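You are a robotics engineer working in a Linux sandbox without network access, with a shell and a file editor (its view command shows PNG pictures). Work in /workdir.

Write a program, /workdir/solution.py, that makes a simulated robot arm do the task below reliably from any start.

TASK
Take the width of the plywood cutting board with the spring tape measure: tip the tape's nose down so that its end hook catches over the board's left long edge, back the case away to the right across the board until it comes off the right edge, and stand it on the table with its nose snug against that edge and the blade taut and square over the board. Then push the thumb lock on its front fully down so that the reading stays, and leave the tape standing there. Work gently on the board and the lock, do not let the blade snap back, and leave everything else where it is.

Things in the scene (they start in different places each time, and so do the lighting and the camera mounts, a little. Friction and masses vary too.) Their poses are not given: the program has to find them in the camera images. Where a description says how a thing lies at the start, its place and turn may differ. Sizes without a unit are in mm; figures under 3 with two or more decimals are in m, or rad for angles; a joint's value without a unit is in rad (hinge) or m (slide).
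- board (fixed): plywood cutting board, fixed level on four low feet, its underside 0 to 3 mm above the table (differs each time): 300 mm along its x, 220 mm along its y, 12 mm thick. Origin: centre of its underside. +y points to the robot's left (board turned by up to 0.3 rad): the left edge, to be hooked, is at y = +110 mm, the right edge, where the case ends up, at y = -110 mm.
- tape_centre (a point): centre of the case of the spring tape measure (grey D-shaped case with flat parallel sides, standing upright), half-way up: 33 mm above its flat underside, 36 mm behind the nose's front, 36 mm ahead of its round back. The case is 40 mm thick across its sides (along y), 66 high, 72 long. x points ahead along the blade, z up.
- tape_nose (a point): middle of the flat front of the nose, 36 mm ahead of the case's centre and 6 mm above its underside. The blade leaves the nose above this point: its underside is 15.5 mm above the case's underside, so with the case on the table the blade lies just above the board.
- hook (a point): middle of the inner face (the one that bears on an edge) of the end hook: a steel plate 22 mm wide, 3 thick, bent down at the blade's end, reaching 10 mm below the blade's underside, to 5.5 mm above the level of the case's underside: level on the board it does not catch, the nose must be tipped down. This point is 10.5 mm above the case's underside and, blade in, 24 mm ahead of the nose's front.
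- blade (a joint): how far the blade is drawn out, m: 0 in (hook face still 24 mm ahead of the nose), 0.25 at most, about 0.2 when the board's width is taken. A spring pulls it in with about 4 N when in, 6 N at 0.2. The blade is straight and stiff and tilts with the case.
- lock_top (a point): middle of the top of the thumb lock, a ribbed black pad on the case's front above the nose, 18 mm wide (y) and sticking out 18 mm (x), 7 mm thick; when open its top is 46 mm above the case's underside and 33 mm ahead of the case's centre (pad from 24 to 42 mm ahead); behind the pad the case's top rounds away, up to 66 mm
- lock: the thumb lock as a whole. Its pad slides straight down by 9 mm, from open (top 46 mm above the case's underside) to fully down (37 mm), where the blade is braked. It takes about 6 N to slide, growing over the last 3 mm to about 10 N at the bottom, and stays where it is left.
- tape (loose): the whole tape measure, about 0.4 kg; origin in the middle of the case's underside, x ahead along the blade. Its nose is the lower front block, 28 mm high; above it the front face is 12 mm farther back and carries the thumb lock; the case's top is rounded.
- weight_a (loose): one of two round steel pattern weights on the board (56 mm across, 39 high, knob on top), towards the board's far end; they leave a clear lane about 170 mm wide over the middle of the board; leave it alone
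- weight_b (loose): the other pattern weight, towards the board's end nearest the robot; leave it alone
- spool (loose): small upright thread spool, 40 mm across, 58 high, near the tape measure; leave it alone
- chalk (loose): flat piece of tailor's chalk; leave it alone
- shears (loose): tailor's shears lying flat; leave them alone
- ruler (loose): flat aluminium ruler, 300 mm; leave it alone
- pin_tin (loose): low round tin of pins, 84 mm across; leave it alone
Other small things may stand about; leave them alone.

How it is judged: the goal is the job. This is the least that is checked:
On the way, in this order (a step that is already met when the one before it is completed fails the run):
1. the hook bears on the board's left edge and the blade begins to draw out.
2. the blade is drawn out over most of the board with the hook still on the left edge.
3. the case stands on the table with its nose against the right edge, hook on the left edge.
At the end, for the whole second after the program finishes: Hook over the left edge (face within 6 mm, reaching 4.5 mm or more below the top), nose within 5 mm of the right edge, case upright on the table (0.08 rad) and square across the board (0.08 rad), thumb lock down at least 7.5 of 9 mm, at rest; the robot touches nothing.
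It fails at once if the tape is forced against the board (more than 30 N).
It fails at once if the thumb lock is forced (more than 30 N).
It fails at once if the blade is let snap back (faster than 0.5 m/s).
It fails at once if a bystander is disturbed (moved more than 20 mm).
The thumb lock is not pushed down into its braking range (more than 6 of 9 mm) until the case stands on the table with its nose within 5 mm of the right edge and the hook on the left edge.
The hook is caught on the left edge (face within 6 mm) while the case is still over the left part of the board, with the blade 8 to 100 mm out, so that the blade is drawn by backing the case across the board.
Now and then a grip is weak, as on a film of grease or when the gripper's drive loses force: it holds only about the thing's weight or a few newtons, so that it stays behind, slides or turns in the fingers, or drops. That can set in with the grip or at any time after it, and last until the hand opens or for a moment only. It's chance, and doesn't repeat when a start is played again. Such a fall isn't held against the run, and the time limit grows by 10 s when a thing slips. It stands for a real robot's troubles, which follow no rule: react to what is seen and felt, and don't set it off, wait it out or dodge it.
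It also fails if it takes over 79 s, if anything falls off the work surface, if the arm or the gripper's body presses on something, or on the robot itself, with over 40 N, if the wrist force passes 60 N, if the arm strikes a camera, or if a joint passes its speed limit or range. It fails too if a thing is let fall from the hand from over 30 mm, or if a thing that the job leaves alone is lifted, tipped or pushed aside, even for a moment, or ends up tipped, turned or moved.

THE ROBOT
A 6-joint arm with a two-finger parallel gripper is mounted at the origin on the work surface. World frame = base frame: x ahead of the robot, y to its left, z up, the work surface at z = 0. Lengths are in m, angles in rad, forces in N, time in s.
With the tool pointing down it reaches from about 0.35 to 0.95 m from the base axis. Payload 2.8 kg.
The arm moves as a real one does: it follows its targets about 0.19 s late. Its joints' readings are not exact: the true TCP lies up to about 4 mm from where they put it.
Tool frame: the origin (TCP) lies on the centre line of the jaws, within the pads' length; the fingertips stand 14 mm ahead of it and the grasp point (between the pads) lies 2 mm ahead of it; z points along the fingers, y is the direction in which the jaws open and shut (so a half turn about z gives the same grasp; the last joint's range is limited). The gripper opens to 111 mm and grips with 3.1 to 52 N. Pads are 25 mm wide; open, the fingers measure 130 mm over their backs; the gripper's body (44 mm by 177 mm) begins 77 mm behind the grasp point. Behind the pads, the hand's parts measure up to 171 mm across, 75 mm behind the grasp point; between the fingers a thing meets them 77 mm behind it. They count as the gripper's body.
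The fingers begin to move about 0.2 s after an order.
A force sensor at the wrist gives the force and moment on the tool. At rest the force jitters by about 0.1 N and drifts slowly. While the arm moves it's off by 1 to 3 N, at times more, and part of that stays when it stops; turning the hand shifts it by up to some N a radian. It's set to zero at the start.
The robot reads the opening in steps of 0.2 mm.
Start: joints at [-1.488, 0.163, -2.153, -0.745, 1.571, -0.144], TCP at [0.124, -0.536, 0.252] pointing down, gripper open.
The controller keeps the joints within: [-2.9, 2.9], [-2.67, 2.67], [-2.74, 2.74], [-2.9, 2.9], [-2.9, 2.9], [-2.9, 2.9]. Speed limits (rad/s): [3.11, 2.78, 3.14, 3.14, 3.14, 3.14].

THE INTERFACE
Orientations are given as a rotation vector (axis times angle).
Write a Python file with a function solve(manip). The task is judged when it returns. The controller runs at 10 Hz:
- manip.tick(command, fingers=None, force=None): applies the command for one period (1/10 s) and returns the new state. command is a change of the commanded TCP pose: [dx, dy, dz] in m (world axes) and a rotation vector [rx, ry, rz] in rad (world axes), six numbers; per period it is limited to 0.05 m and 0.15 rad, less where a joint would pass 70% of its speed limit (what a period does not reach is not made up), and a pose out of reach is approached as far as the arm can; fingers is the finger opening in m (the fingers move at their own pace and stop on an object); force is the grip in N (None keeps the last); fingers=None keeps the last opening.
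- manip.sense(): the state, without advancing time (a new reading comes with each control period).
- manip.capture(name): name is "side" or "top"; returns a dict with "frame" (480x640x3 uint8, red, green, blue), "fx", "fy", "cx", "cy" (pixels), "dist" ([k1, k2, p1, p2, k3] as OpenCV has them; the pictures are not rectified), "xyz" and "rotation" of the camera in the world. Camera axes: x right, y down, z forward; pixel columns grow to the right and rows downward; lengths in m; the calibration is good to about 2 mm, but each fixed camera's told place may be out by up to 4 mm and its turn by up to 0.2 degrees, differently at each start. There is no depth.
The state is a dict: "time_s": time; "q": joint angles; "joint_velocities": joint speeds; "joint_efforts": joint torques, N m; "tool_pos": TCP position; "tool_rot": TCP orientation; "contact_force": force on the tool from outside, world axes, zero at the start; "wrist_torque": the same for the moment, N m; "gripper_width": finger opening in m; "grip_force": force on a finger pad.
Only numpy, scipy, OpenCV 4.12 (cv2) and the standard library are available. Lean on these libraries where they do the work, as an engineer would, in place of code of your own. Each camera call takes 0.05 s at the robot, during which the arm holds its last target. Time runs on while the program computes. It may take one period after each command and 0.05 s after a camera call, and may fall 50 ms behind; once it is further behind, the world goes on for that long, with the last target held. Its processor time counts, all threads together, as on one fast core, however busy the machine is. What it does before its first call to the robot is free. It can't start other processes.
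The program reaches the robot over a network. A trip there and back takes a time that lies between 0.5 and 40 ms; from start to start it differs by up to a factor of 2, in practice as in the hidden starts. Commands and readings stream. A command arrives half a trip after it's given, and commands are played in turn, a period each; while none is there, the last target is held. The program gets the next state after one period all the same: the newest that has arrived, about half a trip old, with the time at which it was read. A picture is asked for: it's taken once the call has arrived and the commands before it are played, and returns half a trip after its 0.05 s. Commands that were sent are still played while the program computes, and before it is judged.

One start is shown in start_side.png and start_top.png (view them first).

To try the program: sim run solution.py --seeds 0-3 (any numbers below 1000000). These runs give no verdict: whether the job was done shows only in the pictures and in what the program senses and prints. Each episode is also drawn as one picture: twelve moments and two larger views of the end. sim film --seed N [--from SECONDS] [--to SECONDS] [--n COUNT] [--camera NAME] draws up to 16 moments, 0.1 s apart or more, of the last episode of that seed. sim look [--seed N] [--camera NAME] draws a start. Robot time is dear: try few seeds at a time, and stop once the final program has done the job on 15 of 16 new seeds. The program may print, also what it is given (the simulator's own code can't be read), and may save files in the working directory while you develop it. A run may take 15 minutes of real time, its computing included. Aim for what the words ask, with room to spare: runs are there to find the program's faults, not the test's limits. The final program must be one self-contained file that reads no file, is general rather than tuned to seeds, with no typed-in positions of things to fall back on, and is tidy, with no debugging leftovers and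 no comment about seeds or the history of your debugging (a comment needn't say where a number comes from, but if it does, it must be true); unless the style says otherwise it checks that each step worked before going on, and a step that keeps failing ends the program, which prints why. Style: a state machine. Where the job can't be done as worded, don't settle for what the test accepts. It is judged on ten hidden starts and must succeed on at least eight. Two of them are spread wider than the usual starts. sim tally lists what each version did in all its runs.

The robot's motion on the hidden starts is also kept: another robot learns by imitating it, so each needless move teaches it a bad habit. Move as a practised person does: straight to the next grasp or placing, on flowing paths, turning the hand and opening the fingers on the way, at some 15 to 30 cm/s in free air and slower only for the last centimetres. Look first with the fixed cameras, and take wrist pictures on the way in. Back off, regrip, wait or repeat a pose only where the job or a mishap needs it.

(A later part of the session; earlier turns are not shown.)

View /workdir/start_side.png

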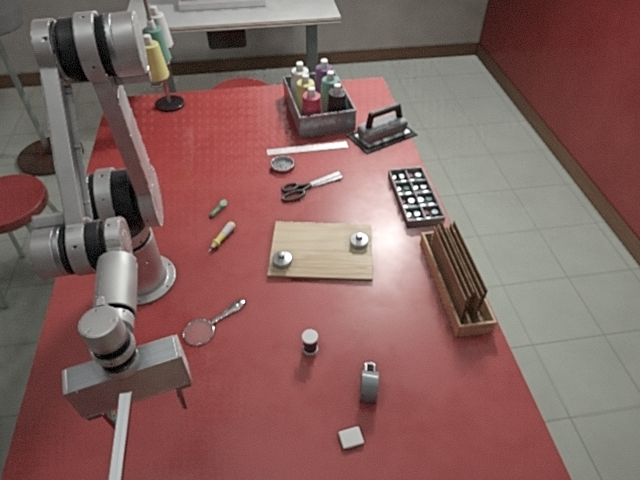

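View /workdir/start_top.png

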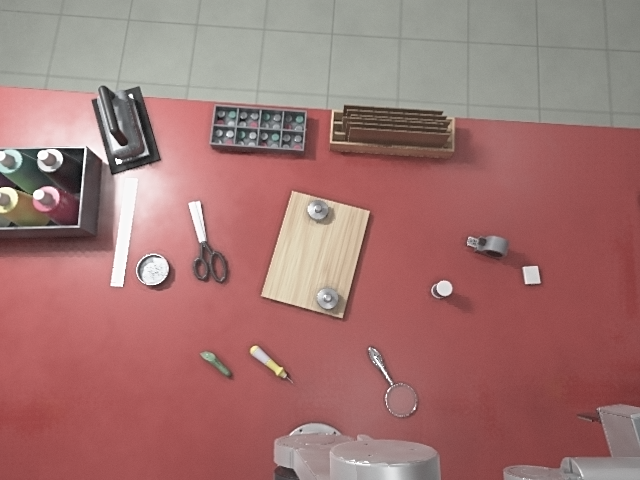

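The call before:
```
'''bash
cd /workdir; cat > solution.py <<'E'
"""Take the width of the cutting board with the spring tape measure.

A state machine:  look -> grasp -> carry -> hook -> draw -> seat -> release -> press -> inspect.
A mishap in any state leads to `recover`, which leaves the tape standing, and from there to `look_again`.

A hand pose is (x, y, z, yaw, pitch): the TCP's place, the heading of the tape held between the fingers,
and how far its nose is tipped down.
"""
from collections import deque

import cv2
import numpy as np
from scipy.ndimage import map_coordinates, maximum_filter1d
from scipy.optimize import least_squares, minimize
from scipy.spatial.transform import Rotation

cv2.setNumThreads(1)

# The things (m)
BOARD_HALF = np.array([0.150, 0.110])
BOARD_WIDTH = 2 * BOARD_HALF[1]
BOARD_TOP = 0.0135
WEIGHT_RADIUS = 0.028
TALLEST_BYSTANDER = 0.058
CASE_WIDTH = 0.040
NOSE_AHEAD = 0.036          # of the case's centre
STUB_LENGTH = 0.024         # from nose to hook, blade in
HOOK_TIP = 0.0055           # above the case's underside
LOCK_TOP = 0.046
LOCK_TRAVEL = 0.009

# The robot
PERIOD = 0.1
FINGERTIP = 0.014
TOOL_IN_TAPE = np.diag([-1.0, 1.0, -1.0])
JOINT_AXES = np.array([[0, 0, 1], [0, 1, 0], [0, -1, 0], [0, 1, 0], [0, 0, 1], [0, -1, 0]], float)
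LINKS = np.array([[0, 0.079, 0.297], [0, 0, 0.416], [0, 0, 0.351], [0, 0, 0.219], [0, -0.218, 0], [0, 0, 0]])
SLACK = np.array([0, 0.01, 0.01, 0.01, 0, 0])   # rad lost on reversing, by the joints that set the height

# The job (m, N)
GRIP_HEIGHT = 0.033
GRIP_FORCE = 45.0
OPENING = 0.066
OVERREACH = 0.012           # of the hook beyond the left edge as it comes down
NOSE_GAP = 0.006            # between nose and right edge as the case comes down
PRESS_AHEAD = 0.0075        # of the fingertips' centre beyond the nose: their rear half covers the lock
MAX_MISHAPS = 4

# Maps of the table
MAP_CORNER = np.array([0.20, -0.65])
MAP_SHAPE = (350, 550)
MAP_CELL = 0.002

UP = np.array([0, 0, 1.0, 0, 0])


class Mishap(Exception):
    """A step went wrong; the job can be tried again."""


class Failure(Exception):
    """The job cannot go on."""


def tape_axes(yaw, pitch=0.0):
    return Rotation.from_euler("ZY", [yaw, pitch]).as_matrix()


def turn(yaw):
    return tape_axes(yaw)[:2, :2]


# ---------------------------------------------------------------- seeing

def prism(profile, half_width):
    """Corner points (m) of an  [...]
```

```text
0 [ 0.452 -0.342  1.544] 3075 lane 0.003 False 0.28
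1 [ 0.619 -0.347  1.176] 2990 lane 0.003 False 0.26
2 [ 0.532 -0.395  1.402] 2955 lane 0.002 False 0.22
3 [ 0.483 -0.231  2.161] 3013 lane 0.001 False 0.24
4 [ 0.421 -0.326  1.28 ] 3238 lane 0.003 False 0.37
5 [ 0.509 -0.353  1.888] 2855 lane -0.001 False 0.23
6 [ 0.654 -0.25   2.16 ] 3053 lane 0.005 False 0.27
7 [ 0.434 -0.232  1.809] 2925 lane 0.002 False 0.30
8 [ 0.599 -0.273  1.828] 2879 lane 0.001 False 0.26
9 [ 0.544 -0.423  1.471] 3113 lane 0.002 False 0.30
10 [ 0.401 -0.38   1.801] 2746 lane 0.002 False 0.22
11 [ 0.438 -0.227  2.079] 3065 lane 0.002 False 0.27
12 [ 0.501 -0.214  1.698] 2898 lane 0.005 False 0.26
13 [ 0.494 -0.308  1.519] 2639 lane 0.002 False 0.23
14 [ 0.391 -0.256  1.638] 2939 lane 0.030 False 0.24
15 [ 0.559 -0.215  2.268] 2363 lane 0.003 False 0.26
16 [ 0.614 -0.298  1.972] 3242 lane 0.001 False 0.21
17 [ 0.301 -0.321  0.794] 2939 lane 0.002 False 0.24
18 [ 0.439 -0.286  1.718] 2534 lane -0.000 False 0.28
19 [ 0.433 -0.236  1.212] 3006 lane 0.004 False 0.25
seed 0: ran (22.49 s, 0.28 s of it while the program computed)
  peaks (forces smoothed over 0.04 s; joint_speed as a share of its limit): {'wrist_N': 18.19, 'joint_speed': 0.33}
  printed:
    The tape stands locked at the right edge, its blade across the board.
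    board [ 0.479  0.088 -0.294] pick [ 0.617 -0.347  0.033  1.176  0.   ] lane 0.003
seed 0 drawn, picture: /workdir/pics/film_23_0.png
1 run
grasp  0.5 L 896.8  896.8 hk225.8 no218.9 z251.8 lat160.3 lift 0.0 [  0.0   0.0   0.0] F [  0.1   0.1  -0.1] T [  0.1  -0.1  -0.0] 110.9 0
grasp  0.6 L 896.0  896.0 hk225.8 no218.9 z251.8 lat160.3 lift 0.0 [  0.0   0.0   0.0] F [  0.1   0.3  -0.2] T [ -0.0  -0.0   0.1] 110.9 0
grasp  0.7 L 889.8  889.8 hk225.3 no219.0 z252.0 lat158.0 lift 0.0 [  0.0   0.0   0.0] F [  0.0   1.3  -0.7] T [  0.7  -0.0  -0.0] 105.1 0
grasp  0.8 L 879.0  879.0 hk218.1 no220.0 z253.3 lat148.9 lift 0.0 [  0.0   0.0   0.0] F [ -0.4   0.9  -0.0] T [  0.3   0.5   0.0] 93.7 0
grasp  0.9 L 857.8  857.8 hk212.6 no217.1 z250.6 lat134.9 lift 0.0 [  0.0   0.0   0.0] F [ -0.8   0.6  -0.4] T [  0.4   0.1  -0.1] 81.4 0
grasp  1.0 L 831.1  831.1 hk206.9 no211.4 z244.9 lat116.7 lift 0.0 [  0.0   0.0   0.0] F [  0.1   0.4  -0.3] T [  0.1   0.0  -0.2] 69.7 0
grasp  1.1 L 802.6  802.6 hk200.9 no204.5 z237.9 lat 96.4 lift 0.0 [  0.0   0.0   0.0] F [ -0.0   0.3  -0.0] T [ -0.1   0.0  -0.0] 66.5 0
grasp  1.2 L 774.4  774.4 hk194.5 no197.5 z230.9 lat 75.5 lift 0.0 [  0.0   0.0   0.0] F [  0.0  -0.2  -0.1] T [  0.1  -0.3  -0.0] 66.1 0
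grasp  1.3 L 747.3  747.3 hk188.0 no190.5 z223.9 lat 54.3 lift 0.0 [  0.0   0.0   0.0] F [ -0.6   0.6  -0.1] T [  0.0  -0.0  -0.1] 65.9 0
grasp  1.4 L 720.7  720.7 hk181.8 no183.0 z216.3 lat 33.4 lift 0.0 [  0.0   0.0   0.0] F [  0.5   0.1  -0.2] T [  0.0   0.1  -0.0] 65.9 0
grasp  1.5 L 693.7  693.7 hk176.5 no173.8 z206.9 lat 14.0 lift 0.0 [  0.0   0.0   0.0] F [  0.5  -0.3   0.2] T [ -0.0  -0.0  -0.1] 65.9 0
grasp  1.6 L 669.0  669.0 hk170.5 no165.5 z198.6 lat -6.1 lift 0.0 [  0.0   0.0   0.0] F [  0.6   0.5   0.2] T [  0.1  -0.0   0.1] 65.9 0
grasp  1.7 L 646.9  646.9 hk163.5 no158.8 z191.8 lat-27.3 lift 0.0 [  0.0   0.0   0.0] F [ -0.3  -0.2  -0.4] T [  0.0   0.1  -0.1] 65.9 0
grasp  1.8 L 625.5  625.5 hk156.7 no151.9 z184.9 lat-48.4 lift 0.0 [  0.0   0.0   0.0] F [  0.1   0.7  -0.4] T [ -0.1   0.0  -0.0] 65.9 0
grasp  1.9 L 605.1  605.1 hk149.8 no145.0 z178.0 lat-69.5 lift 0.0 [  0.0   0.0   0.0] F [  0.3  -0.9   0.2] T [  0.0   0.0   0.0] 65.9 0
grasp  2.0 L 585.5  585.5 hk143.0 no138.0 z171.1 lat-90.6 lift 0.0 [  0.0   0.0   0.0] F [  0.4  -0.2   0.1] T [ -0.0  -0.0   0.1] 65.9 0
grasp  2.1 L 566.7  566.7 hk136.1 no131.1 z164.1 lat-111.7 lift 0.0 [  0.0   0.0   0.0] F [  0.1  -0.2  -0.1] T [ -0.1  -0.2  -0.0] 65.9 0
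grasp  2.2 L 548.6  548.6 hk129.3 no124.2 z157.2 lat-132.9 lift 0.0 [  0.0   0.0   0.0] F [ -0.1   0.3  -0.2] T [ -0.2   0.1   0.0] 65.9 0
grasp  2.3 L 531.3  531.3 hk122.3 no117.6 z150.6 lat-154.3 lift 0.0 [  0.0   0.0   0.0] F [  0.6  -0.5   0.2] T [  0.0  -0.0   0.1] 65.9 0
grasp  2.4 L 515.0  515.0 hk115.3 no111.6 z144.7 lat-176.3 lift 0.0 [  0.0   0.0   0.0] F [ -0.5  -0.1  -0.5] T [ -0.1  -0.2  -0.0] 65.9 0
grasp  2.5 L 499.2  499.2 hk108.7 no105.7 z138.8 lat-198.3 lift 0.0 [  0.0   0.0   0.0] F [ -0.2   0.3  -0.3] T [ -0.1  -0.0   0.1] 65.9 0
grasp  2.6 L 484.0  484.0 hk101.8 no 98.2 z131.4 lat-218.3 lift 0.0 [  0.0   0.0   0.0] F [ -0.2  -0.0   0.1] T [ -0.2  -0.3   0.0] 65.9 0
grasp  2.7 L 471.0  471.0 hk 93.6 no 89.7 z122.9 lat-235.4 lift 0.0 [  0.0   0.0   0.0] F [  0.2  -0.5   0.1] T [ -0.4  -0.3  -0.0] 65.9 0
grasp  2.8 L 461.3  461.3 hk 82.9 no 78.1 z111.2 lat-246.4 lift 0.0 [  0.0   0.0   0.0] F [  0.6  -1.2  -0.2] T [ -0.7  -0.4   0.1] 65.9 0
grasp  2.9 L 455.8  455.8 hk 70.1 no 64.7 z 97.7 lat-251.9 lift 0.0 [  0.0   0.0   0.0] F [ -0.3  -0.8   0.3] T [ -0.4  -0.2  -0.1] 65.9 0
grasp  3.0 L 453.8  453.8 hk 57.1 no 51.7 z 84.7 lat-255.0 lift 0.0 [  0.0   0.0   0.0] F [ -0.5  -0.6   0.1] T [ -0.2  -0.1  -0.1] 65.9 0
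grasp  3.1 L 453.3  453.3 hk 44.0 no 38.6 z 71.6 lat-256.1 lift 0.0 [  0.0   0.0   0.0] F [  0.8  -0.3   0.1] T [ -0.2   0.1   0.0] 65.9 0
grasp  3.2 L 453.1  453.1 hk 31.8 no 26.6 z 59.6 lat-256.3 lift 0.0 [  0.0   0.0   0.0] F [ -0.5  -0.4  -0.1] T [ -0.2  -0.1   0.0] 65.9 0
grasp  3.3 L 452.8  452.8 hk 22.4 no 17.2 z 50.2 lat-256.5 lift 0.0 [  0.0   0.0   0.0] F [ -0.0  -0.5  -0.3] T [ -0.1   0.0  -0.1] 65.9 0
grasp  3.4 L 452.6  452.6 hk 15.2 no 10.0 z 43.0 lat-256.7 lift 0.0 [  0.0   0.0   0.0] F [ -0.2  -0.2  -0.0] T [ -0.1  -0.0   0.2] 65.9 0
grasp  3.5 L 452.5  452.5 hk 10.1 no  4.9 z 37.9 lat-256.8 lift 0.0 [  0.0   0.0   0.0] F [  0.3  -0.2  -0.3] T [ -0.2   0.1  -0.1] 65.9 0
grasp  3.6 L 452.6  452.6 hk  6.9 no  2.1 z 35.2 lat-256.8 lift 0.0 [  0.0   0.0   0.0] F [  0.1  -0.2  -0.2] T [ -0.1   0.0  -0.0] 65.9 0
grasp  3.7 L 452.6  452.6 hk  6.1 no  1.4 z 34.4 lat-257.0 lift 0.0 [  0.0   0.0   0.0] F [ -0.0  -0.3  -0.2] T [ -0.2  -0.0  -0.1] 60.2 0
grasp  3.8 L 452.6  452.6 hk  6.0 no  1.4 z 34.5 lat-257.2 lift 0.0 [  0.0   0.0   0.0] F [ -0.0  -0.4  -0.1] T [ -0.2  -0.1   0.0] 48.7 0
grasp  3.9 L 452.7  452.7 hk  6.0 no  1.4 z 34.5 lat-257.3 lift 0.0 [  0.0   0.0   0.0] F [  0.6   1.3   2.7] T [  4.0  -1.2   0.0] 39.8 45
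carry  4.0 L 452.7  452.7 hk  4.5 no -0.1 z 34.5 lat-257.3 lift 0.0 [  0.0   0.0   0.0] F [  0.8   2.4   5.1] T [  7.2  -1.7   0.1] 39.8 45
carry  4.1 L 452.7  452.7 hk  4.5 no -0.1 z 34.5 lat-257.3 lift 0.0 [  0.0   0.0   0.0] F [  0.8   2.5   5.0] T [  7.2  -1.8  -0.1] 39.8 45
carry  4.2 L 452.7  452.7 hk  4.5 no -0.1 z 34.5 lat-257.3 lift 0.0 [  0.0   0.0   0.0] F [  0.1   1.1   2.2] T [  3.9  -0.8  -0.1] 39.8 45
carry  4.3 L 452.4  452.4 hk  7.2 no  2.3 z 36.8 lat-256.9 lift 0.0 [  0.0   0.0   0.0] F [ -0.1   0.0  -6.2] T [  0.3   0.1  -0.1] 39.8 45
carry  4.4 L 451.1  451.1 hk 15.4 no 12.8 z 47.5 lat-257.4 lift 0.0 [  0.0   0.0   0.0] F [ -0.4  -0.5  -4.9] T [ -0.8   0.8   0.1] 39.8 45
carry  4.5 L 445.4  445.4 hk 22.4 no 24.7 z 59.8 lat-254.4 lift 0.0 [  0.0   0.0   0.0] F [ -0.6  -1.1  -4.0] T [ -1.1   1.1   0.0] 39.8 45
carry  4.6 L 433.3  433.3 hk 21.1 no 30.6 z 66.3 lat-246.1 lift 0.0 [  0.0   0.0   0.0] F [ -0.6  -0.6  -5.5] T [  0.1   0.2  -0.1] 39.8 45
carry  4.7 L 417.1  417.1 hk 13.6 no 33.2 z 69.8 lat-236.9 lift 0.0 [  0.0   0.0   0.0] F [ -1.5  -0.5  -4.0] T [ -0.6  -0.2   0.1] 39.8 45
carry  4.8 L 398.2  398.2 hk  3.0 no 33.5 z 71.1 lat-226.0 lift 0.0 [  0.0   0.0   0.0] F [ -0.5  -0.4  -5.0] T [ -0.4  -1.0   0.0] 39.8 45
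carry  4.9 L 378.5  378.5 hk -7.5 no 33.5 z 72.1 lat-214.3 lift 0.0 [  0.0   0.0   0.0] F [ -0.3  -0.7  -4.4] T [ -0.4  -1.8  -0.0] 39.8 45
carry  5.0 L 358.9  358.9 hk-16.5 no 34.0 z 73.6 lat-202.5 lift 0.0 [  0.0   0.0   0.0] F [  0.1  -1.3  -4.6] T [ -0.5  -2.3  -0.0] 39.8 45
carry  5.1 L 339.6  339.6 hk-24.1 no 34.8 z 75.4 lat-190.6 lift 0.0 [  0.0   0.0   0.0] F [ -0.1   0.0  -5.6] T [ -0.4  -2.7  -0.1] 39.8 45
carry  5.2 L 320.5  320.5 hk-30.3 no 35.7 z 77.3 lat-178.7 lift 0.0 [  0.0   0.0   0.0] F [ -1.3  -0.4  -5.1] T [ -0.7  -3.3   0.2] 39.8 45
carry  5.3 L 301.7  301.7 hk-34.4 no 37.4 z 79.9 lat-167.0 lift 0.0 [  0.0   0.0   0.0] F [ -0.5  -0.7  -5.7] T [ -0.1  -4.1  -0.1] 39.8 45
carry  5.4 L 283.0  283.0 hk-34.1 no 41.9 z 85.2 lat-157.1 lift 0.0 [  0.0   0.0   0.0] F [  0.4  -0.2  -5.2] T [ -0.9  -4.2   0.1] 39.8 45
carry  5.5 L 264.6  264.6 hk-32.6 no 46.4 z 90.5 lat-145.3 lift 0.0 [  0.0   0.0   0.0] F [ -0.6  -0.2  -4.6] T [ -0.3  -5.3   0.0] 39.8 45
carry  5.6 L 246.4  246.4 hk-27.6 no 53.1 z 97.9 lat-134.0 lift 0.0 [  0.0   0.0   0.0] F [  0.2   0.5  -4.5] T [ -0.4  -5.5  -0.0] 39.8 45
carry  5.7 L 228.2  228.2 hk-19.9 no 61.2 z106.7 lat-123.1 lift 0.0 [  0.0   0.0   0.0] F [  0.1  -0.6  -3.9] T [ -0.4  -6.0   0.0] 39.8 45
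carry  5.8 L 210.0  210.0 hk-11.2 no 69.2 z115.4 lat-111.7 lift 0.0 [  0.0   0.0   0.0] F [ -0.8  -1.3  -3.9] T [ -1.0  -6.2   0.2] 39.8 45
carry  5.9 L 192.3  192.3 hk -5.0 no 74.1 z120.8 lat-97.4 lift 0.0 [  0.0   0.0   0.0] F [ -1.3  -0.1  -4.2] T [  0.1  -6.5  -0.2] 39.8 45
carry  6.0 L 173.6  173.6 hk  1.5 no 77.8 z125.1 lat-84.4 lift 0.0 [  0.0   0.0   0.0] F [  0.5  -0.8  -4.4] T [ -0.3  -7.2  -0.1] 39.8 45
carry  6.1 L 153.5  153.5 hk  9.3 no 80.7 z128.5 lat-73.0 lift 0.0 [  0.0   0.0   0.0] F [  0.3  -0.6  -4.7] T [ -0.5  -7.6   0.1] 39.8 45
carry  6.2 L 132.7  132.7 hk 17.0 no 82.0 z130.3 lat-61.2 lift 0.0 [  0.0   0.0   0.0] F [ -0.8  -0.3  -4.6] T [ -0.5  -8.2   0.1] 39.8 45
carry  6.3 L 111.2  111.2 hk 25.5 no 82.5 z131.1 lat-49.3 lift 0.0 [  0.0   0.0   0.0] F [ -1.2   0.2  -4.8] T [ -0.7  -9.0   0.1] 39.8 45
carry  6.4 L  88.6   88.6 hk 37.2 no 84.2 z133.2 lat-37.9 lift 0.0 [  0.0   0.0   0.0] F [ -0.4  -0.2  -5.5] T [ -0.3  -9.4   0.1] 39.8 45
carry  6.5 L  64.9   64.9 hk 52.5 no 87.3 z136.6 lat-27.4 lift 0.0 [  0.0   0.0   0.0] F [ -0.1   0.5  -5.4] T [ -0.3  -9.6  -0.1] 39.8 45
carry  6.6 L  42.8   42.8 hk 65.8 no 88.3 z137.7 lat-17.3 lift 0.0 [  0.0   0.0   0.0] F [ -0.0   0.1  -5.2] T [ -0.0 -10.3  -0.1] 39.8 45
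carry  6.7 L  24.7   24.7 hk 74.8 no 86.5 z136.1 lat -8.8 lift 0.0 [  0.0   0.0   0.0] F [  1.0  -0.9  -4.3] T [  0.3 -10.6  -0.3] 39.8 45
carry  6.8 L  12.7   12.7 hk 70.2 no 81.8 z131.4 lat -3.3 lift 0.0 [  0.0   0.0   0.0] F [  0.2   0.2  -4.6] T [  0.4 -10.6  -0.4] 39.8 45
hook   6.9 L   7.3    7.3 hk 61.3 no 73.1 z122.8 lat -0.9 lift 0.0 [  0.0   0.0   0.0] F [  0.5  -0.6  -3.6] T [ -0.4 -11.0   0.2] 39.8 45
hook   7.0 L   8.3    8.3 hk 49.2 no 61.3 z111.0 lat  1.7 lift 0.0 [  0.0   0.0   0.0] F [ -0.6   0.2  -5.4] T [  0.5 -10.7  -0.6] 39.8 45
hook   7.1 L   6.1    6.1 hk 40.1 no 52.2 z101.9 lat  0.1 lift 0.0 [  0.0   0.0   0.0] F [  0.1   0.1  -5.0] T [ -0.1 -10.9   0.0] 39.8 45
hook   7.2 L   4.0    4.0 hk 33.5 no 45.5 z 95.3 lat -1.9 lift 0.0 [  0.0   0.0   0.0] F [  0.0  -0.3  -4.9] T [ -0.3 -10.9   0.0] 39.8 45
hook   7.3 L   3.9    3.9 hk 27.8 no 39.8 z 89.5 lat -1.9 lift 0.0 [  0.0   0.0   0.0] F [  0.0   0.0  -5.4] T [  0.0 -11.1  -0.1] 39.8 45
hook   7.4 L   5.4    5.4 hk 22.7 no 34.7 z 84.5 lat -0.9 lift 0.0 [  0.0   0.0   0.0] F [ -0.2  -0.1  -4.7] T [ -0.1 -10.7  -0.0] 39.8 45
hook   7.5 L   6.1    6.1 hk 18.9 no 30.9 z 80.6 lat -0.3 lift 0.0 [  0.0   0.0   0.0] F [ -0.1  -0.3  -4.8] T [ -0.3 -10.6   0.1] 39.8 45
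hook   7.6 L   6.6    6.6 hk 15.7 no 27.7 z 77.4 lat -0.1 lift 0.0 [  0.0   0.0   0.0] F [ -0.1  -0.4  -5.1] T [ -0.3 -10.8   0.1] 39.8 45
hook   7.7 L   6.9    6.9 hk 12.7 no 24.8 z 74.5 lat  0.2 lift-0.1 [  0.0   0.0   0.0] F [  0.0  -0.2  -4.9] T [ -0.2 -10.7   0.3] 39.8 45
hook   7.8 L   7.3    7.3 hk 10.2 no 22.3 z 72.0 lat  0.5 lift-0.2 [  0.0   0.0   0.0] F [  0.1  -0.4  -5.1] T [ -0.3 -10.9   0.1] 39.8 45
hook   7.9 L   7.9    7.9 hk  8.4 no 20.4 z 70.1 lat  1.0 lift-0.2 [ -7.0   0.0   0.0] F [  0.1  -0.4  -5.1] T [ -0.2 -10.9  -0.0] 39.8 45
hook   8.0 L   9.1    9.1 hk  7.7 no 19.8 z 69.5 lat  1.1 lift-0.2 [ -6.3   0.0   0.0] F [ -0.1  -0.0  -4.9] T [ -0.1 -10.8  -0.1] 39.8 45
hook   8.1 L  12.3   12.3 hk  7.0 no 19.0 z 68.8 lat  0.8 lift-0.2 [ -5.7   0.0   0.0] F [  0.1  -0.3  -4.8] T [ -0.1 -10.8   0.2] 39.8 45
hook   8.2 L  16.1   16.1 hk  6.3 no 18.4 z 68.1 lat  0.6 lift-0.3 [ -5.1   0.0   0.0] F [ -0.1  -0.2  -5.1] T [ -0.2 -10.7   0.0] 39.8 45
hook   8.3 L  18.7   18.7 hk  7.2 no 19.2 z 68.9 lat -0.0 lift-0.2 [ -4.6   0.0   0.0] F [ -0.1  -0.5  -5.2] T [ -0.3 -10.6   0.1] 39.8 45
hook   8.4 L  20.9   20.9 hk  8.6 no 20.5 z 70.2 lat -0.8 lift-0.3 [ -4.1   0.0   0.0] F [ -0.2  -0.3  -4.7] T [ -0.2 -10.6   0.0] 39.8 45
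hook   8.5 L  23.4   23.4 hk  9.5 no 21.2 z 70.9 lat -1.5 lift-0.5 [ -3.7   0.0   0.0] F [ -0.2  -0.6  -4.7] T [ -0.5 -10.1   0.3] 39.8 45
hook   8.6 L  24.8   24.8 hk  9.1 no 20.9 z 70.5 lat -1.2 lift-0.7 [ -3.3   0.0   0.0] F [ -0.1  -0.3  -5.3] T [ -0.1 -10.4   0.0] 39.8 45
hook   8.7 L  26.3   26.3 hk  8.3 no 20.6 z 70.1 lat -1.1 lift-1.0 [ -3.0   0.0   0.0] F [ -0.2  -0.3  -5.0] T [ -0.1 -10.0   0.1] 39.8 45
hook   8.8 L  27.6   27.6 hk  7.6 no 20.3 z 69.6 lat -1.0 lift-1.1 [ -2.7   0.0   0.0] F [  0.0  -0.7  -5.0] T [ -0.3  -9.8   0.1] 39.8 45
hook   8.9 L  28.3   28.3 hk  7.5 no 19.9 z 69.1 lat -0.9 lift-1.3 [ -2.4   0.0   0.0] F [  2.7  -0.3  -5.9] T [ -0.5 -16.6   0.2] 39.8 45
draw   9.0 L  29.0   26.7 hk  8.9 no 19.8 z 68.7 lat -0.9 lift-1.4 [ -2.2   0.0   0.0] F [  3.8  -0.4  -5.5] T [ -0.3 -19.1   0.1] 39.8 45
draw   9.1 L  30.1   27.9 hk  8.7 no 19.7 z 68.4 lat -0.9 lift-1.5 [ -2.0   0.0   0.0] F [  4.4  -0.0  -4.8] T [  0.0 -19.3   0.1] 39.8 45
draw   9.2 L  31.4   29.2 hk  8.4 no 19.6 z 68.1 lat -0.9 lift-1.6 [ -1.8   0.0   0.0] F [  5.0  -0.1  -4.0] T [  0.8 -19.8  -0.2] 39.8 45
draw   9.3 L  32.9   30.7 hk  8.2 no 19.6 z 67.8 lat -1.0 lift-1.8 [ -1.6   0.0   0.0] F [  5.9  -0.0  -3.3] T [  0.8 -20.2  -0.2] 39.8 45
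draw   9.4 L  34.6   32.4 hk  7.8 no 19.6 z 67.6 lat -1.1 lift-1.9 [ -1.4   0.0   0.0] F [  5.7   0.2  -2.9] T [  0.4 -20.1  -0.0] 39.8 45
draw   9.5 L  36.4   34.3 hk  7.3 no 19.4 z 67.2 lat -1.1 lift-2.0 [ -1.3   0.0   0.0] F [  5.8  -0.1  -2.9] T [ -0.1 -19.9   0.1] 39.8 45
draw   9.6 L  38.3   36.2 hk  6.8 no 19.3 z 66.8 lat -1.1 lift-2.1 [ -1.2   0.0   0.0] F [  5.7  -0.8  -2.8] T [ -0.4 -19.7   0.1] 39.8 45
draw   9.7 L  40.3   38.2 hk  6.4 no 19.2 z 66.3 lat -1.0 lift-2.2 [ -1.1   0.0   0.0] F [  5.6  -0.7  -3.1] T [ -0.5 -19.4  -0.0] 39.8 45
draw   9.8 L  42.4   40.4 hk  6.1 no 19.1 z 65.9 lat -1.0 lift-2.3 [ -0.9   0.0   0.0] F [  5.6  -0.3  -3.1] T [ -0.5 -19.3   0.1] 39.8 45
draw   9.9 L  44.6   42.6 hk  5.9 no 19.0 z 65.5 lat -1.0 lift-2.3 [ -0.9   0.0   0.0] F [  5.3  -0.1  -3.2] T [ -0.6 -18.9   0.1] 39.8 45
draw  10.0 L  47.0   45.0 hk  5.7 no 19.0 z 65.2 lat -0.9 lift-2.3 [ -0.8   0.0   0.0] F [  5.7  -0.1  -3.4] T [ -0.6 -18.7   0.0] 39.8 45
draw  10.1 L  49.5   47.5 hk  5.6 no 19.1 z 65.0 lat -0.9 lift-2.3 [ -0.7   0.0   0.0] F [  5.6  -0.6  -3.2] T [ -0.6 -18.5   0.1] 39.8 45
draw  10.2 L  52.2   50.2 hk  5.6 no 19.4 z 64.9 lat -0.9 lift-2.3 [ -0.6   0.0   0.0] F [  5.6  -0.2  -3.5] T [ -0.4 -18.0  -0.0] 39.8 45
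< truncated 12 characters >  55.1   53.1 hk  5.7 no 19.7 z 64.9 lat -0.9 lift-2.3 [  6.4   0.0   0.0] F [  4.7  -0.5  -4.2] T [ -0.2 -17.2   0.1] 39.8 45
draw  10.4 L  58.2   56.3 hk  5.8 no 20.1 z 64.9 lat -1.0 lift-2.3 [  5.8   0.0   0.0] F [  4.9  -0.2  -5.3] T [  0.1 -16.3   0.2] 39.8 45
draw  10.5 L  61.7   59.8 hk  5.6 no 20.2 z 64.6 lat -0.9 lift-2.3 [  5.2   0.0   0.0] F [  4.8  -0.5  -3.9] T [ -0.2 -17.1   0.1] 39.8 45
draw  10.6 L  65.5   63.5 hk  4.3 no 19.2 z 63.4 lat -0.8 lift-2.4 [  4.7   0.0   0.0] F [  5.5  -0.8  -3.1] T [ -1.1 -17.8  -0.1] 39.8 45
draw  10.7 L  69.4   67.5 hk  3.5 no 18.8 z 62.7 lat -0.5 lift-2.3 [  4.2   0.0   0.0] F [  5.3  -1.2  -2.9] T [ -1.2 -17.8  -0.2] 39.8 45
draw  10.8 L  73.4   71.5 hk  3.6 no 19.2 z 62.7 lat -0.6 lift-2.1 [  3.8   0.0   0.0] F [  4.5  -0.1  -3.8] T [ -0.8 -16.9  -0.0] 39.8 45
draw  10.9 L  77.7   75.8 hk  3.8 no 19.6 z 62.8 lat -0.5 lift-2.0 [  3.4   0.0   0.0] F [  4.8  -0.9  -4.7] T [ -1.0 -16.0  -0.1] 39.8 45
draw  11.0 L  82.3   80.3 hk  3.8 no 19.9 z 62.7 lat -0.5 lift-1.8 [  3.1   0.0   0.0] F [  4.9  -1.0  -5.1] T [ -1.9 -15.6  -0.3] 39.8 45
draw  11.1 L  87.0   85.1 hk  3.4 no 19.6 z 62.1 lat -0.5 lift-1.7 [  2.8   0.0   0.0] F [  4.9  -1.6  -4.0] T [ -2.9 -16.7  -0.6] 39.8 45
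draw  11.2 L  92.0   90.1 hk  3.4 no 19.7 z 61.8 lat -0.5 lift-1.6 [  2.5   0.0   0.0] F [  5.4  -0.9  -4.3] T [ -2.8 -16.6  -0.6] 39.8 45
draw  11.3 L  97.4   95.5 hk  3.5 no 19.9 z 61.7 lat -0.4 lift-1.5 [  2.2   0.0   0.0] F [  4.8  -1.2  -4.8] T [ -3.0 -15.5  -0.9] 39.8 45
draw  11.4 L 103.1  101.2 hk  3.7 no 20.1 z 61.6 lat -0.4 lift-1.3 [  2.0   0.0   0.0] F [  4.9  -1.6  -5.5] T [ -3.5 -14.6  -1.1] 39.8 45
draw  11.5 L 109.1  107.2 hk  3.8 no 20.3 z 61.4 lat -0.4 lift-1.2 [  1.8   0.0   0.0] F [  5.2  -1.4  -6.6] T [ -2.9 -13.8  -1.2] 39.8 45
draw  11.6 L 115.4  113.5 hk  3.9 no 20.4 z 61.2 lat -0.3 lift-1.1 [  1.6   0.0   0.0] F [  5.2  -1.1  -5.9] T [ -2.4 -13.1  -0.9] 39.8 45
draw  11.7 L 122.1  120.2 hk  4.1 no 20.6 z 61.0 lat -0.2 lift-1.1 [  1.5   0.0   0.0] F [  4.6  -1.0  -5.6] T [ -1.8 -13.0  -0.6] 39.8 45
draw  11.8 L 129.2  127.3 hk  4.2 no 20.7 z 60.8 lat -0.2 lift-1.0 [  1.3   0.0   0.0] F [  5.0  -0.8  -6.2] T [ -1.6 -12.8  -0.8] 39.8 45
draw  11.9 L 136.5  134.6 hk  4.3 no 20.8 z 60.7 lat -0.2 lift-0.9 [  1.2   0.0   0.0] F [  4.7  -1.2  -6.5] T [ -1.1 -12.7  -0.4] 39.8 45
draw  12.0 L 143.9  142.0 hk  4.4 no 20.9 z 60.5 lat -0.2 lift-0.9 [  1.1   0.0   0.0] F [  5.3  -0.9  -6.5] T [ -1.2 -12.1  -0.5] 39.8 45
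draw  12.1 L 151.4  149.5 hk  4.5 no 21.0 z 60.4 lat -0.2 lift-0.8 [  1.0   0.0   0.0] F [  5.7  -1.0  -6.4] T [ -1.1 -12.2  -0.4] 39.8 45
draw  12.2 L 159.0  157.1 hk  4.6 no 21.1 z 60.2 lat -0.1 lift-0.8 [  0.9   0.0   0.0] F [  5.2  -0.7  -6.5] T [ -1.0 -11.7  -0.6] 39.8 45
draw  12.3 L 166.6  164.8 hk  4.6 no 21.1 z 60.1 lat -0.1 lift-0.8 [  0.8   0.0   0.0] F [  5.7  -0.6  -6.8] T [ -1.2 -11.5  -0.7] 39.8 45
draw  12.4 L 174.2  172.4 hk  4.7 no 21.2 z 60.0 lat -0.1 lift-0.8 [  0.7   0.0   0.0] F [  5.8  -0.1  -6.6] T [ -0.9 -11.9  -0.3] 39.8 45
draw  12.5 L 181.9  180.0 hk  4.8 no 21.3 z 59.9 lat -0.1 lift-0.8 [  0.6   0.0   0.0] F [  6.3  -0.3  -6.4] T [ -0.9 -11.6  -0.3] 39.8 45
draw  12.6 L 189.6  187.7 hk  4.8 no 21.3 z 59.8 lat -0.1 lift-0.8 [  0.6   0.0   0.0] F [  6.1  -0.4  -6.5] T [ -0.9 -11.4  -0.4] 39.8 45
draw  12.7 L 197.3  195.4 hk  4.9 no 21.3 z 59.6 lat -0.1 lift-0.8 [  0.5   0.0   0.0] F [  5.6  -0.4  -6.5] T [ -0.8 -11.3  -0.5] 39.8 45
seat  12.8 L 205.0  203.1 hk  4.9 no 21.3 z 59.5 lat -0.1 lift-0.7 [  0.5   0.0   0.0] F [  6.1  -0.3  -6.6] T [ -0.8 -11.0  -0.5] 39.8 45
seat  12.9 L 212.5  210.6 hk  4.9 no 21.3 z 59.4 lat -0.1 lift-0.7 [  0.4   0.0   0.0] F [  5.6  -0.3  -6.5] T [ -0.6 -10.8  -0.4] 39.8 45
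seat  13.0 L 219.1  217.3 hk  4.9 no 21.2 z 59.1 lat -0.1 lift-0.7 [  0.4   0.0   0.0] F [  5.4  -0.5  -6.4] T [ -0.2 -10.6   0.0] 39.8 45
seat  13.1 L 224.0  222.2 hk  4.9 no 20.7 z 58.5 lat -0.0 lift-0.7 [  0.3   0.0   0.0] F [  6.0  -0.3  -6.4] T [  0.2 -10.4   0.6] 39.8 45
seat  13.2 L 226.9  225.0 hk  5.0 no 20.0 z 57.6 lat -0.0 lift-0.7 [  0.3   0.0   0.0] F [  5.9  -0.0  -6.3] T [  0.5 -10.0   0.7] 39.8 45
seat  13.3 L 228.0  226.2 hk  5.0 no 18.8 z 56.3 lat -0.0 lift-0.7 [  0.3   0.0   0.0] F [  5.8  -0.1  -6.7] T [  0.3  -9.8   0.8] 39.8 45
seat  13.4 L 228.4  226.5 hk  5.1 no 17.5 z 54.7 lat -0.1 lift-0.7 [  0.2   0.0   0.0] F [  5.9  -0.3  -6.5] T [  0.3  -9.4   0.5] 39.8 45
seat  13.5 L 228.5  226.6 hk  5.2 no 15.8 z 52.7 lat -0.1 lift-0.8 [  0.2   0.0   0.0] F [  6.0   0.2  -6.7] T [  0.1  -9.1   0.4] 39.8 45
seat  13.6 L 228.5  226.6 hk  5.2 no 13.9 z 50.5 lat -0.1 lift-0.8 [  0.2   0.0   0.0] F [  5.7  -0.3  -6.4] T [  0.2  -9.1   0.3] 39.8 45
seat  13.7 L 228.5  226.6 hk  5.3 no 11.8 z 48.2 lat -0.1 lift-0.8 [  0.2   0.0   0.0] F [  6.2  -0.3  -6.2] T [  0.0  -9.3   0.2] 39.8 45
seat  13.8 L 228.5  226.6 hk  5.3 no  9.8 z 45.8 lat -0.1 lift-0.8 [  0.2   0.0   0.0] F [  5.6  -0.2  -6.1] T [ -0.1  -9.0   0.3] 39.8 45
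seat  13.9 L 228.5  226.6 hk  5.3 no  7.7 z 43.4 lat -0.1 lift-0.8 [  0.1   0.0   0.0] F [  6.0  -0.2  -6.3] T [ -0.1  -8.9   0.2] 39.8 45
seat  14.0 L 228.5  226.6 hk  5.1 no  5.8 z 41.3 lat  0.0 lift-0.8 [  0.1   0.0   0.0] F [  5.5  -0.1  -5.6] T [ -0.3  -8.4   0.1] 39.8 45
seat  14.1 L 228.1  226.3 hk  5.0 no  4.4 z 39.6 lat  0.2 lift-0.8 [  0.1   0.0   0.0] F [  5.6  -0.4  -5.7] T [ -0.9  -8.6  -0.7] 39.8 45
seat  14.2 L 227.5  225.6 hk  5.0 no  3.6 z 38.7 lat  0.4 lift-0.8 [  0.1   0.0   0.0] F [  5.6  -1.1  -5.8] T [ -2.0  -8.5  -2.0] 39.8 45
seat  14.3 L 227.1  225.3 hk  5.1 no  3.3 z 38.4 lat  0.5 lift-0.8 [  0.1   0.0   0.0] F [  5.8  -1.3  -5.9] T [ -2.5  -8.3  -2.6] 39.8 45
seat  14.4 L 227.0  225.1 hk  5.2 no  3.3 z 38.4 lat  0.5 lift-0.8 [  0.1   0.0   0.0] F [  5.6  -1.3  -5.9] T [ -2.4  -7.9  -2.5] 39.8 45
seat  14.5 L 226.9  225.0 hk  5.3 no  3.3 z 38.3 lat  0.5 lift-0.8 [  0.1   0.0   0.0] F [  5.6  -0.6  -6.0] T [ -0.7  -7.9  -0.3] 39.8 45
seat  14.6 L 226.9  225.0 hk  5.3 no  3.3 z 38.3 lat  0.5 lift-0.8 [  0.1   0.0   0.0] F [  5.7   0.3  -6.1] T [  1.1  -7.7   1.7] 39.8 45
seat  14.7 L 226.8  224.9 hk  5.4 no  3.3 z 38.3 lat  0.5 lift-0.8 [  0.1   0.0   0.0] F [  5.4  -0.1  -5.4] T [  0.6  -8.6   1.8] 39.8 45
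seat  14.8 L 226.7  224.9 hk  5.4 no  3.3 z 38.3 lat  0.5 lift-0.8 [  0.1   0.0   0.0] F [  5.5   0.9  -5.6] T [  2.3  -8.8   3.1] 39.8 45
seat  14.9 L 226.7  224.9 hk  5.4 no  3.3 z 38.3 lat  0.5 lift-0.8 [  0.1   0.0   0.0] F [  5.4   0.9  -5.3] T [  2.4  -9.3   3.5] 39.8 45
seat  15.0 L 226.2  224.3 hk  5.5 no  3.3 z 38.3 lat  0.6 lift-0.8 [  0.0   0.0   0.0] F [  5.6   0.3  -5.2] T [  1.3  -9.8   2.2] 39.8 45
seat  15.1 L 225.6  223.8 hk  5.5 no  3.3 z 38.3 lat  0.7 lift-0.8 [  0.0   0.0   0.0] F [  5.6   0.3  -5.2] T [  0.8  -9.6   1.5] 39.8 45
seat  15.2 L 225.0  223.1 hk  5.6 no  3.3 z 38.3 lat  0.7 lift-0.8 [  0.0   0.0   0.0] F [  5.7  -0.1  -5.4] T [  0.5  -9.1   1.0] 39.8 45
seat  15.3 L 224.5  222.7 hk  5.6 no  3.3 z 38.3 lat  0.8 lift-0.8 [  0.0   0.0   0.0] F [  5.6  -0.1  -5.5] T [  0.1  -8.9   0.6] 39.8 45
seat  15.4 L 224.1  222.2 hk  5.7 no  3.3 z 38.3 lat  0.9 lift-0.8 [  0.0   0.0   0.0] F [  5.4  -0.4  -5.5] T [ -0.3  -8.9   0.2] 39.8 45
seat  15.5 L 223.6  221.7 hk  5.7 no  3.3 z 38.3 lat  1.0 lift-0.8 [  0.0   0.0   0.0] F [  5.4  -0.5  -5.5] T [ -0.7  -9.0  -0.2] 39.8 45
seat  15.6 L 223.2  221.3 hk  5.6 no  3.3 z 38.4 lat  1.0 lift-0.8 [  0.0   0.0   0.0] F [  3.9  -1.0  -5.4] T [ -1.8  -6.1  -0.6] 39.8 45
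seat  15.7 L 223.1  221.2 hk  5.2 no  3.3 z 38.4 lat  1.1 lift-0.8 [  0.0   0.0   0.0] F [ -8.9  -4.0  -5.1] T [ -8.4  17.7   1.1] 39.8 45
seat  15.8 L 223.1  220.0 hk  4.3 no  3.1 z 38.3 lat  1.2 lift-0.8 [  0.0   0.0   0.0] F [-14.4  -6.2   3.2] T [-11.5  26.1   0.4] 39.8 45
relea 15.9 L 223.1  220.0 hk  4.2 no  3.0 z 38.2 lat  1.3 lift-0.8 [  0.0   0.0   0.0] F [-14.0  -4.9   3.0] T [ -9.2  26.5   1.1] 39.8 45
relea 16.0 L 223.1  220.0 hk  4.2 no  3.0 z 38.2 lat  1.3 lift-0.8 [  0.0   0.0   0.0] F [-14.0  -4.8   3.1] T [ -9.3  26.6   1.0] 39.8 45
relea 16.1 L 221.8  218.7 hk  5.2 no  3.1 z 38.1 lat  1.4 lift-0.8 [  0.0   0.0   0.0] F [ -0.0  -1.2   0.5] T [ -0.9   0.1  -0.1] 45.7 0
relea 16.2 L 220.8  217.7 hk  5.2 no  3.0 z 38.1 lat  1.4 lift-0.8 [  0.0   0.0   0.0] F [ -0.1  -0.5  -0.1] T [ -0.1   0.0  -0.1] 57.2 0
relea 16.3 L 219.5  216.5 hk  5.4 no  3.0 z 38.0 lat  0.4 lift 0.0 [  0.0   0.0   0.0] F [ -0.2  -0.4   0.0] T [ -0.2  -0.2   0.0] 64.7 0
relea 16.4 L 218.7  215.6 hk  5.6 no  3.1 z 38.1 lat  0.0 lift 0.0 [  0.0   0.0   0.0] F [ -0.3  -0.2   0.3] T [ -0.3  -0.0  -0.0] 65.9 0
relea 16.5 L 217.8  214.7 hk  4.7 no  2.0 z 37.0 lat  1.7 lift 0.0 [  0.0   0.0   0.0] F [ -0.0  -0.3  -0.5] T [ -0.3   0.0   0.1] 65.9 0
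press 16.6 L 215.7  212.6 hk  8.7 no  5.8 z 40.7 lat  1.8 lift 0.0 [  0.0   0.0   0.0] F [ -0.4  -0.1  -0.7] T [ -0.2   0.1   0.1] 65.9 0
press 16.7 L 211.2  208.1 hk 17.8 no 14.3 z 49.2 lat  0.4 lift 0.0 [  0.0   0.0   0.0] F [ -0.0   0.3  -0.1] T [ -0.3   0.1   0.1] 65.9 0
press 16.8 L 204.4  201.3 hk 27.8 no 23.7 z 58.4 lat -0.0 lift 0.0 [  0.0   0.0   0.0] F [ -0.1  -0.5   0.0] T [ -0.1   0.1   0.1] 60.2 0
press 16.9 L 196.5  193.4 hk 36.2 no 31.5 z 66.2 lat -0.5 lift 0.0 [  0.0   0.0   0.0] F [ -0.0  -1.0   0.4] T [ -0.3  -0.0  -0.0] 48.7 0
press 17.0 L 189.2  186.2 hk 41.7 no 36.7 z 71.3 lat -0.9 lift 0.0 [  0.0   0.0   0.0] F [ -0.0  -0.5   0.4] T [ -0.2  -0.3  -0.1] 36.4 0
press 17.1 L 184.1  181.1 hk 43.5 no 38.3 z 72.8 lat -0.8 lift 0.0 [  0.0   0.0   0.0] F [  0.2  -0.5   0.7] T [ -0.2  -0.0   0.1] 24.2 0
press 17.2 L 181.5  178.4 hk 43.5 no 38.3 z 72.8 lat -0.8 lift 0.0 [  0.0   0.0   0.0] F [  0.0  -0.4  -0.0] T [ -0.1  -0.3  -0.1] 11.9 0
press 17.3 L 180.5  177.4 hk 42.7 no 37.5 z 72.0 lat -0.7 lift 0.0 [  0.0   0.0   0.0] F [ -0.1  -0.3   0.2] T [ -0.1   0.0   0.1] 2.0 0
press 17.4 L 180.4  177.3 hk 39.9 no 34.7 z 69.3 lat  0.6 lift 0.0 [  0.0   0.0   0.0] F [ -0.1  -0.5  -0.1] T [ -0.2  -0.0  -0.0] 0.4 0
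press 17.5 L 180.4  177.3 hk 38.7 no 33.5 z 68.1 lat  1.0 lift 0.0 [  0.0   0.0   0.0] F [ -0.2  -0.3  -0.3] T [ -0.2  -0.0  -0.1] 0.4 0
press 17.6 L 180.4  177.3 hk 39.2 no 34.1 z 68.6 lat  0.5 lift 0.0 [  0.0   0.0   0.0] F [  0.0  -0.2  -0.2] T [ -0.2  -0.0  -0.0] 0.4 0
press 17.7 L 180.3  177.2 hk 39.8 no 34.6 z 69.1 lat -0.1 lift 0.0 [  0.0   0.0   0.0] F [ -0.1  -0.1  -0.1] T [  0.0  -0.1  -0.1] 0.4 0
press 17.8 L 180.3  177.2 hk 39.3 no 34.1 z 68.6 lat -0.2 lift 0.0 [  0.0   0.0   0.0] F [ -0.1  -0.2   0.1] T [ -0.1   0.1  -0.1] 0.4 0
press 17.9 L 180.3  177.2 hk 38.0 no 32.8 z 67.3 lat -0.0 lift 0.0 [  0.0   0.0   0.0] F [  0.4  -0.2  -0.0] T [ -0.1  -0.1  -0.1] 0.4 0
press 18.0 L 180.3  177.3 hk 36.6 no 31.4 z 65.9 lat  0.2 lift 0.0 [  0.0   0.0   0.0] F [  0.2  -0.2   0.1] T [ -0.2  -0.0  -0.0] 0.4 0
press 18.1 L 180.3  177.3 hk 35.4 no 30.2 z 64.7 lat  0.3 lift 0.0 [  0.0   0.0   0.0] F [ -0.0  -0.2   0.3] T [ -0.1  -0.0  -0.0] 0.4 0
press 18.2 L 180.3  177.3 hk 34.2 no 29.0 z 63.6 lat  0.4 lift 0.0 [  0.0   0.0   0.0] F [ -0.2  -0.3   0.0] T [ -0.2  -0.1  -0.1] 0.4 0
press 18.3 L 180.3  177.3 hk 33.1 no 27.9 z 62.4 lat  0.5 lift 0.0 [  0.0   0.0   0.0] F [  0.0  -0.5   0.1] T [ -0.2  -0.0  -0.0] 0.4 0
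press 18.4 L 180.3  177.2 hk 32.1 no 26.9 z 61.4 lat  0.3 lift 0.0 [  0.0   0.0   0.0] F [  1.2   3.6   6.2] T [  8.0  -2.2  -0.3] 0.4 3
press 18.5 L 180.3  177.2 hk 31.1 no 25.9 z 60.4 lat  0.0 lift 0.0 [  0.0   0.0   0.0] F [  1.2   3.3   6.0] T [  7.4  -2.0  -0.3] 0.4 3
press 18.6 L 180.3  177.2 hk 30.6 no 25.4 z 59.9 lat  0.1 lift 0.0 [  0.0   0.0   0.0] F [  1.1   2.4   5.5] T [  5.4  -1.9  -0.2] 0.4 3
press 18.7 L 180.3  177.2 hk 30.6 no 25.4 z 59.9 lat  0.1 lift 0.0 [  0.0   0.0   0.0] F [  1.0   2.4   5.3] T [  5.5  -1.9  -0.2] 0.4 3
press 18.8 L 180.3  177.2 hk 30.6 no 25.4 z 59.9 lat  0.1 lift 0.0 [  0.0   0.0   0.0] F [  1.0   2.3   5.3] T [  5.4  -1.9  -0.3] 0.4 3
press 18.9 L 180.3  177.2 hk 30.6 no 25.4 z 59.9 lat  0.0 lift 0.0 [  0.0   0.0   0.0] F [  0.8   3.2   4.9] T [  7.3  -1.2  -0.2] 0.4 2
press 19.0 L 180.3  177.2 hk 30.1 no 24.9 z 59.4 lat -0.2 lift 0.0 [  0.0   0.0   0.0] F [  1.0   3.0   5.9] T [  6.9  -2.1  -0.2] 0.4 3
press 19.1 L 180.3  177.2 hk 29.0 no 23.7 z 58.2 lat -0.1 lift 0.0 [  0.0   0.0   0.0] F [  1.0   2.5   5.9] T [  5.8  -2.0  -0.2] 0.4 3
press 19.2 L 180.3  177.2 hk 27.6 no 22.4 z 56.9 lat -0.2 lift 0.0 [  0.0   0.0   0.0] F [  1.2   3.5   5.9] T [  7.3  -2.0  -0.1] 0.4 3
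press 19.3 L 180.2  177.2 hk 26.5 no 21.2 z 55.8 lat -0.2 lift 0.0 [  0.0   0.0   0.0] F [  1.3   3.8   6.7] T [  8.1  -2.4  -0.3] 0.4 3
press 19.4 L 180.2  177.1 hk 25.6 no 20.3 z 54.9 lat -0.2 lift 0.0 [  0.0   0.0   0.0] F [  1.1   4.1   7.6] T [  8.8  -1.6  -0.3] 0.4 4
press 19.5 L 180.2  177.1 hk 24.9 no 19.6 z 54.2 lat -0.2 lift 0.0 [  0.0   0.0   0.0] F [  0.7   4.2   8.4] T [  9.5  -1.0  -0.3] 0.4 4
press 19.6 L 180.2  177.1 hk 24.5 no 19.2 z 53.7 lat -0.3 lift 0.0 [  0.0   0.0   0.0] F [  1.1   4.6   8.9] T [ 10.0  -1.0  -0.2] 0.4 4
press 19.7 L 180.2  177.1 hk 24.2 no 18.9 z 53.4 lat -0.4 lift 0.0 [  0.0   0.0   0.0] F [  1.0   4.0   9.2] T [  8.9  -1.0  -0.1] 0.4 5
press 19.8 L 180.2  177.1 hk 23.9 no 18.6 z 53.1 lat -0.5 lift 0.0 [  0.0   0.0   0.0] F [  1.1   4.2   9.6] T [  9.0  -1.3   0.0] 0.4 5
press 19.9 L 180.1  177.1 hk 23.6 no 18.3 z 52.8 lat -0.6 lift 0.0 [  0.0   0.0   0.0] F [  1.0   4.2   9.9] T [  9.2  -1.4  -0.1] 0.4 5
press 20.0 L 180.1  177.1 hk 23.3 no 18.0 z 52.5 lat -0.6 lift 0.0 [  0.0   0.0   0.0] F [  1.2   4.1  10.3] T [  9.2  -1.5  -0.2] 0.4 5
press 20.1 L 180.1  177.0 hk 23.1 no 17.8 z 52.3 lat -0.7 lift 0.0 [  0.0   0.0   0.0] F [  2.2   6.2  14.7] T [ 13.6  -3.4  -0.3] 0.4 7
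inspe 20.2 L 180.0  177.0 hk 23.1 no 17.7 z 52.2 lat -0.9 lift 0.0 [  0.0   0.0   0.0] F [  1.6   5.7  17.1] T [ 12.4  -2.0  -0.2] 0.4 8
inspe 20.3 L 180.0  177.0 hk 23.1 no 17.7 z 52.2 lat -0.9 lift 0.0 [  0.0   0.0   0.0] F [  1.7   5.7  17.3] T [ 12.5  -2.2  -0.1] 0.4 9
inspe 20.4 L 180.1  177.1 hk 23.6 no 18.3 z 52.8 lat -0.2 lift 0.0 [  0.0   0.0   0.0] F [  0.2   0.1  -0.4] T [  0.3  -0.2   0.0] 0.4 0
inspe 20.5 L 180.2  177.2 hk 29.4 no 24.2 z 58.7 lat  0.5 lift 0.0 [  0.0   0.0   0.0] F [ -0.1   0.2  -0.8] T [ -0.3  -0.0  -0.1] 0.4 0
inspe 20.6 L 180.2  177.1 hk 43.5 no 38.3 z 72.9 lat -0.3 lift 0.0 [  0.0   0.0   0.0] F [  0.1  -1.0  -0.8] T [ -0.3  -0.1   0.2] 0.4 0
inspe 20.7 L 180.2  177.1 hk 62.6 no 57.4 z 91.9 lat -0.1 lift 0.0 [  0.0   0.0   0.0] F [  0.4  -0.7  -0.9] T [ -0.1  -0.1   0.0] 0.4 0
inspe 20.8 L 180.1  177.0 hk 84.5 no 79.2 z113.7 lat -1.1 lift 0.0 [  0.0   0.0   0.0] F [ -0.5  -0.2   0.1] T [ -0.2  -0.0  -0.0] 0.4 0
inspe 20.9 L 180.0  176.9 hk105.1 no 99.8 z134.3 lat -2.3 lift 0.0 [  0.0   0.0   0.0] F [ -0.4  -0.8   0.2] T [ -0.2   0.0   0.0] 0.4 0
inspe 21.0 L 179.9  176.8 hk120.5 no115.1 z149.6 lat -2.8 lift 0.0 [  0.0   0.0   0.0] F [ -0.4  -0.3   0.7] T [ -0.2   0.1   0.1] 0.4 0
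```

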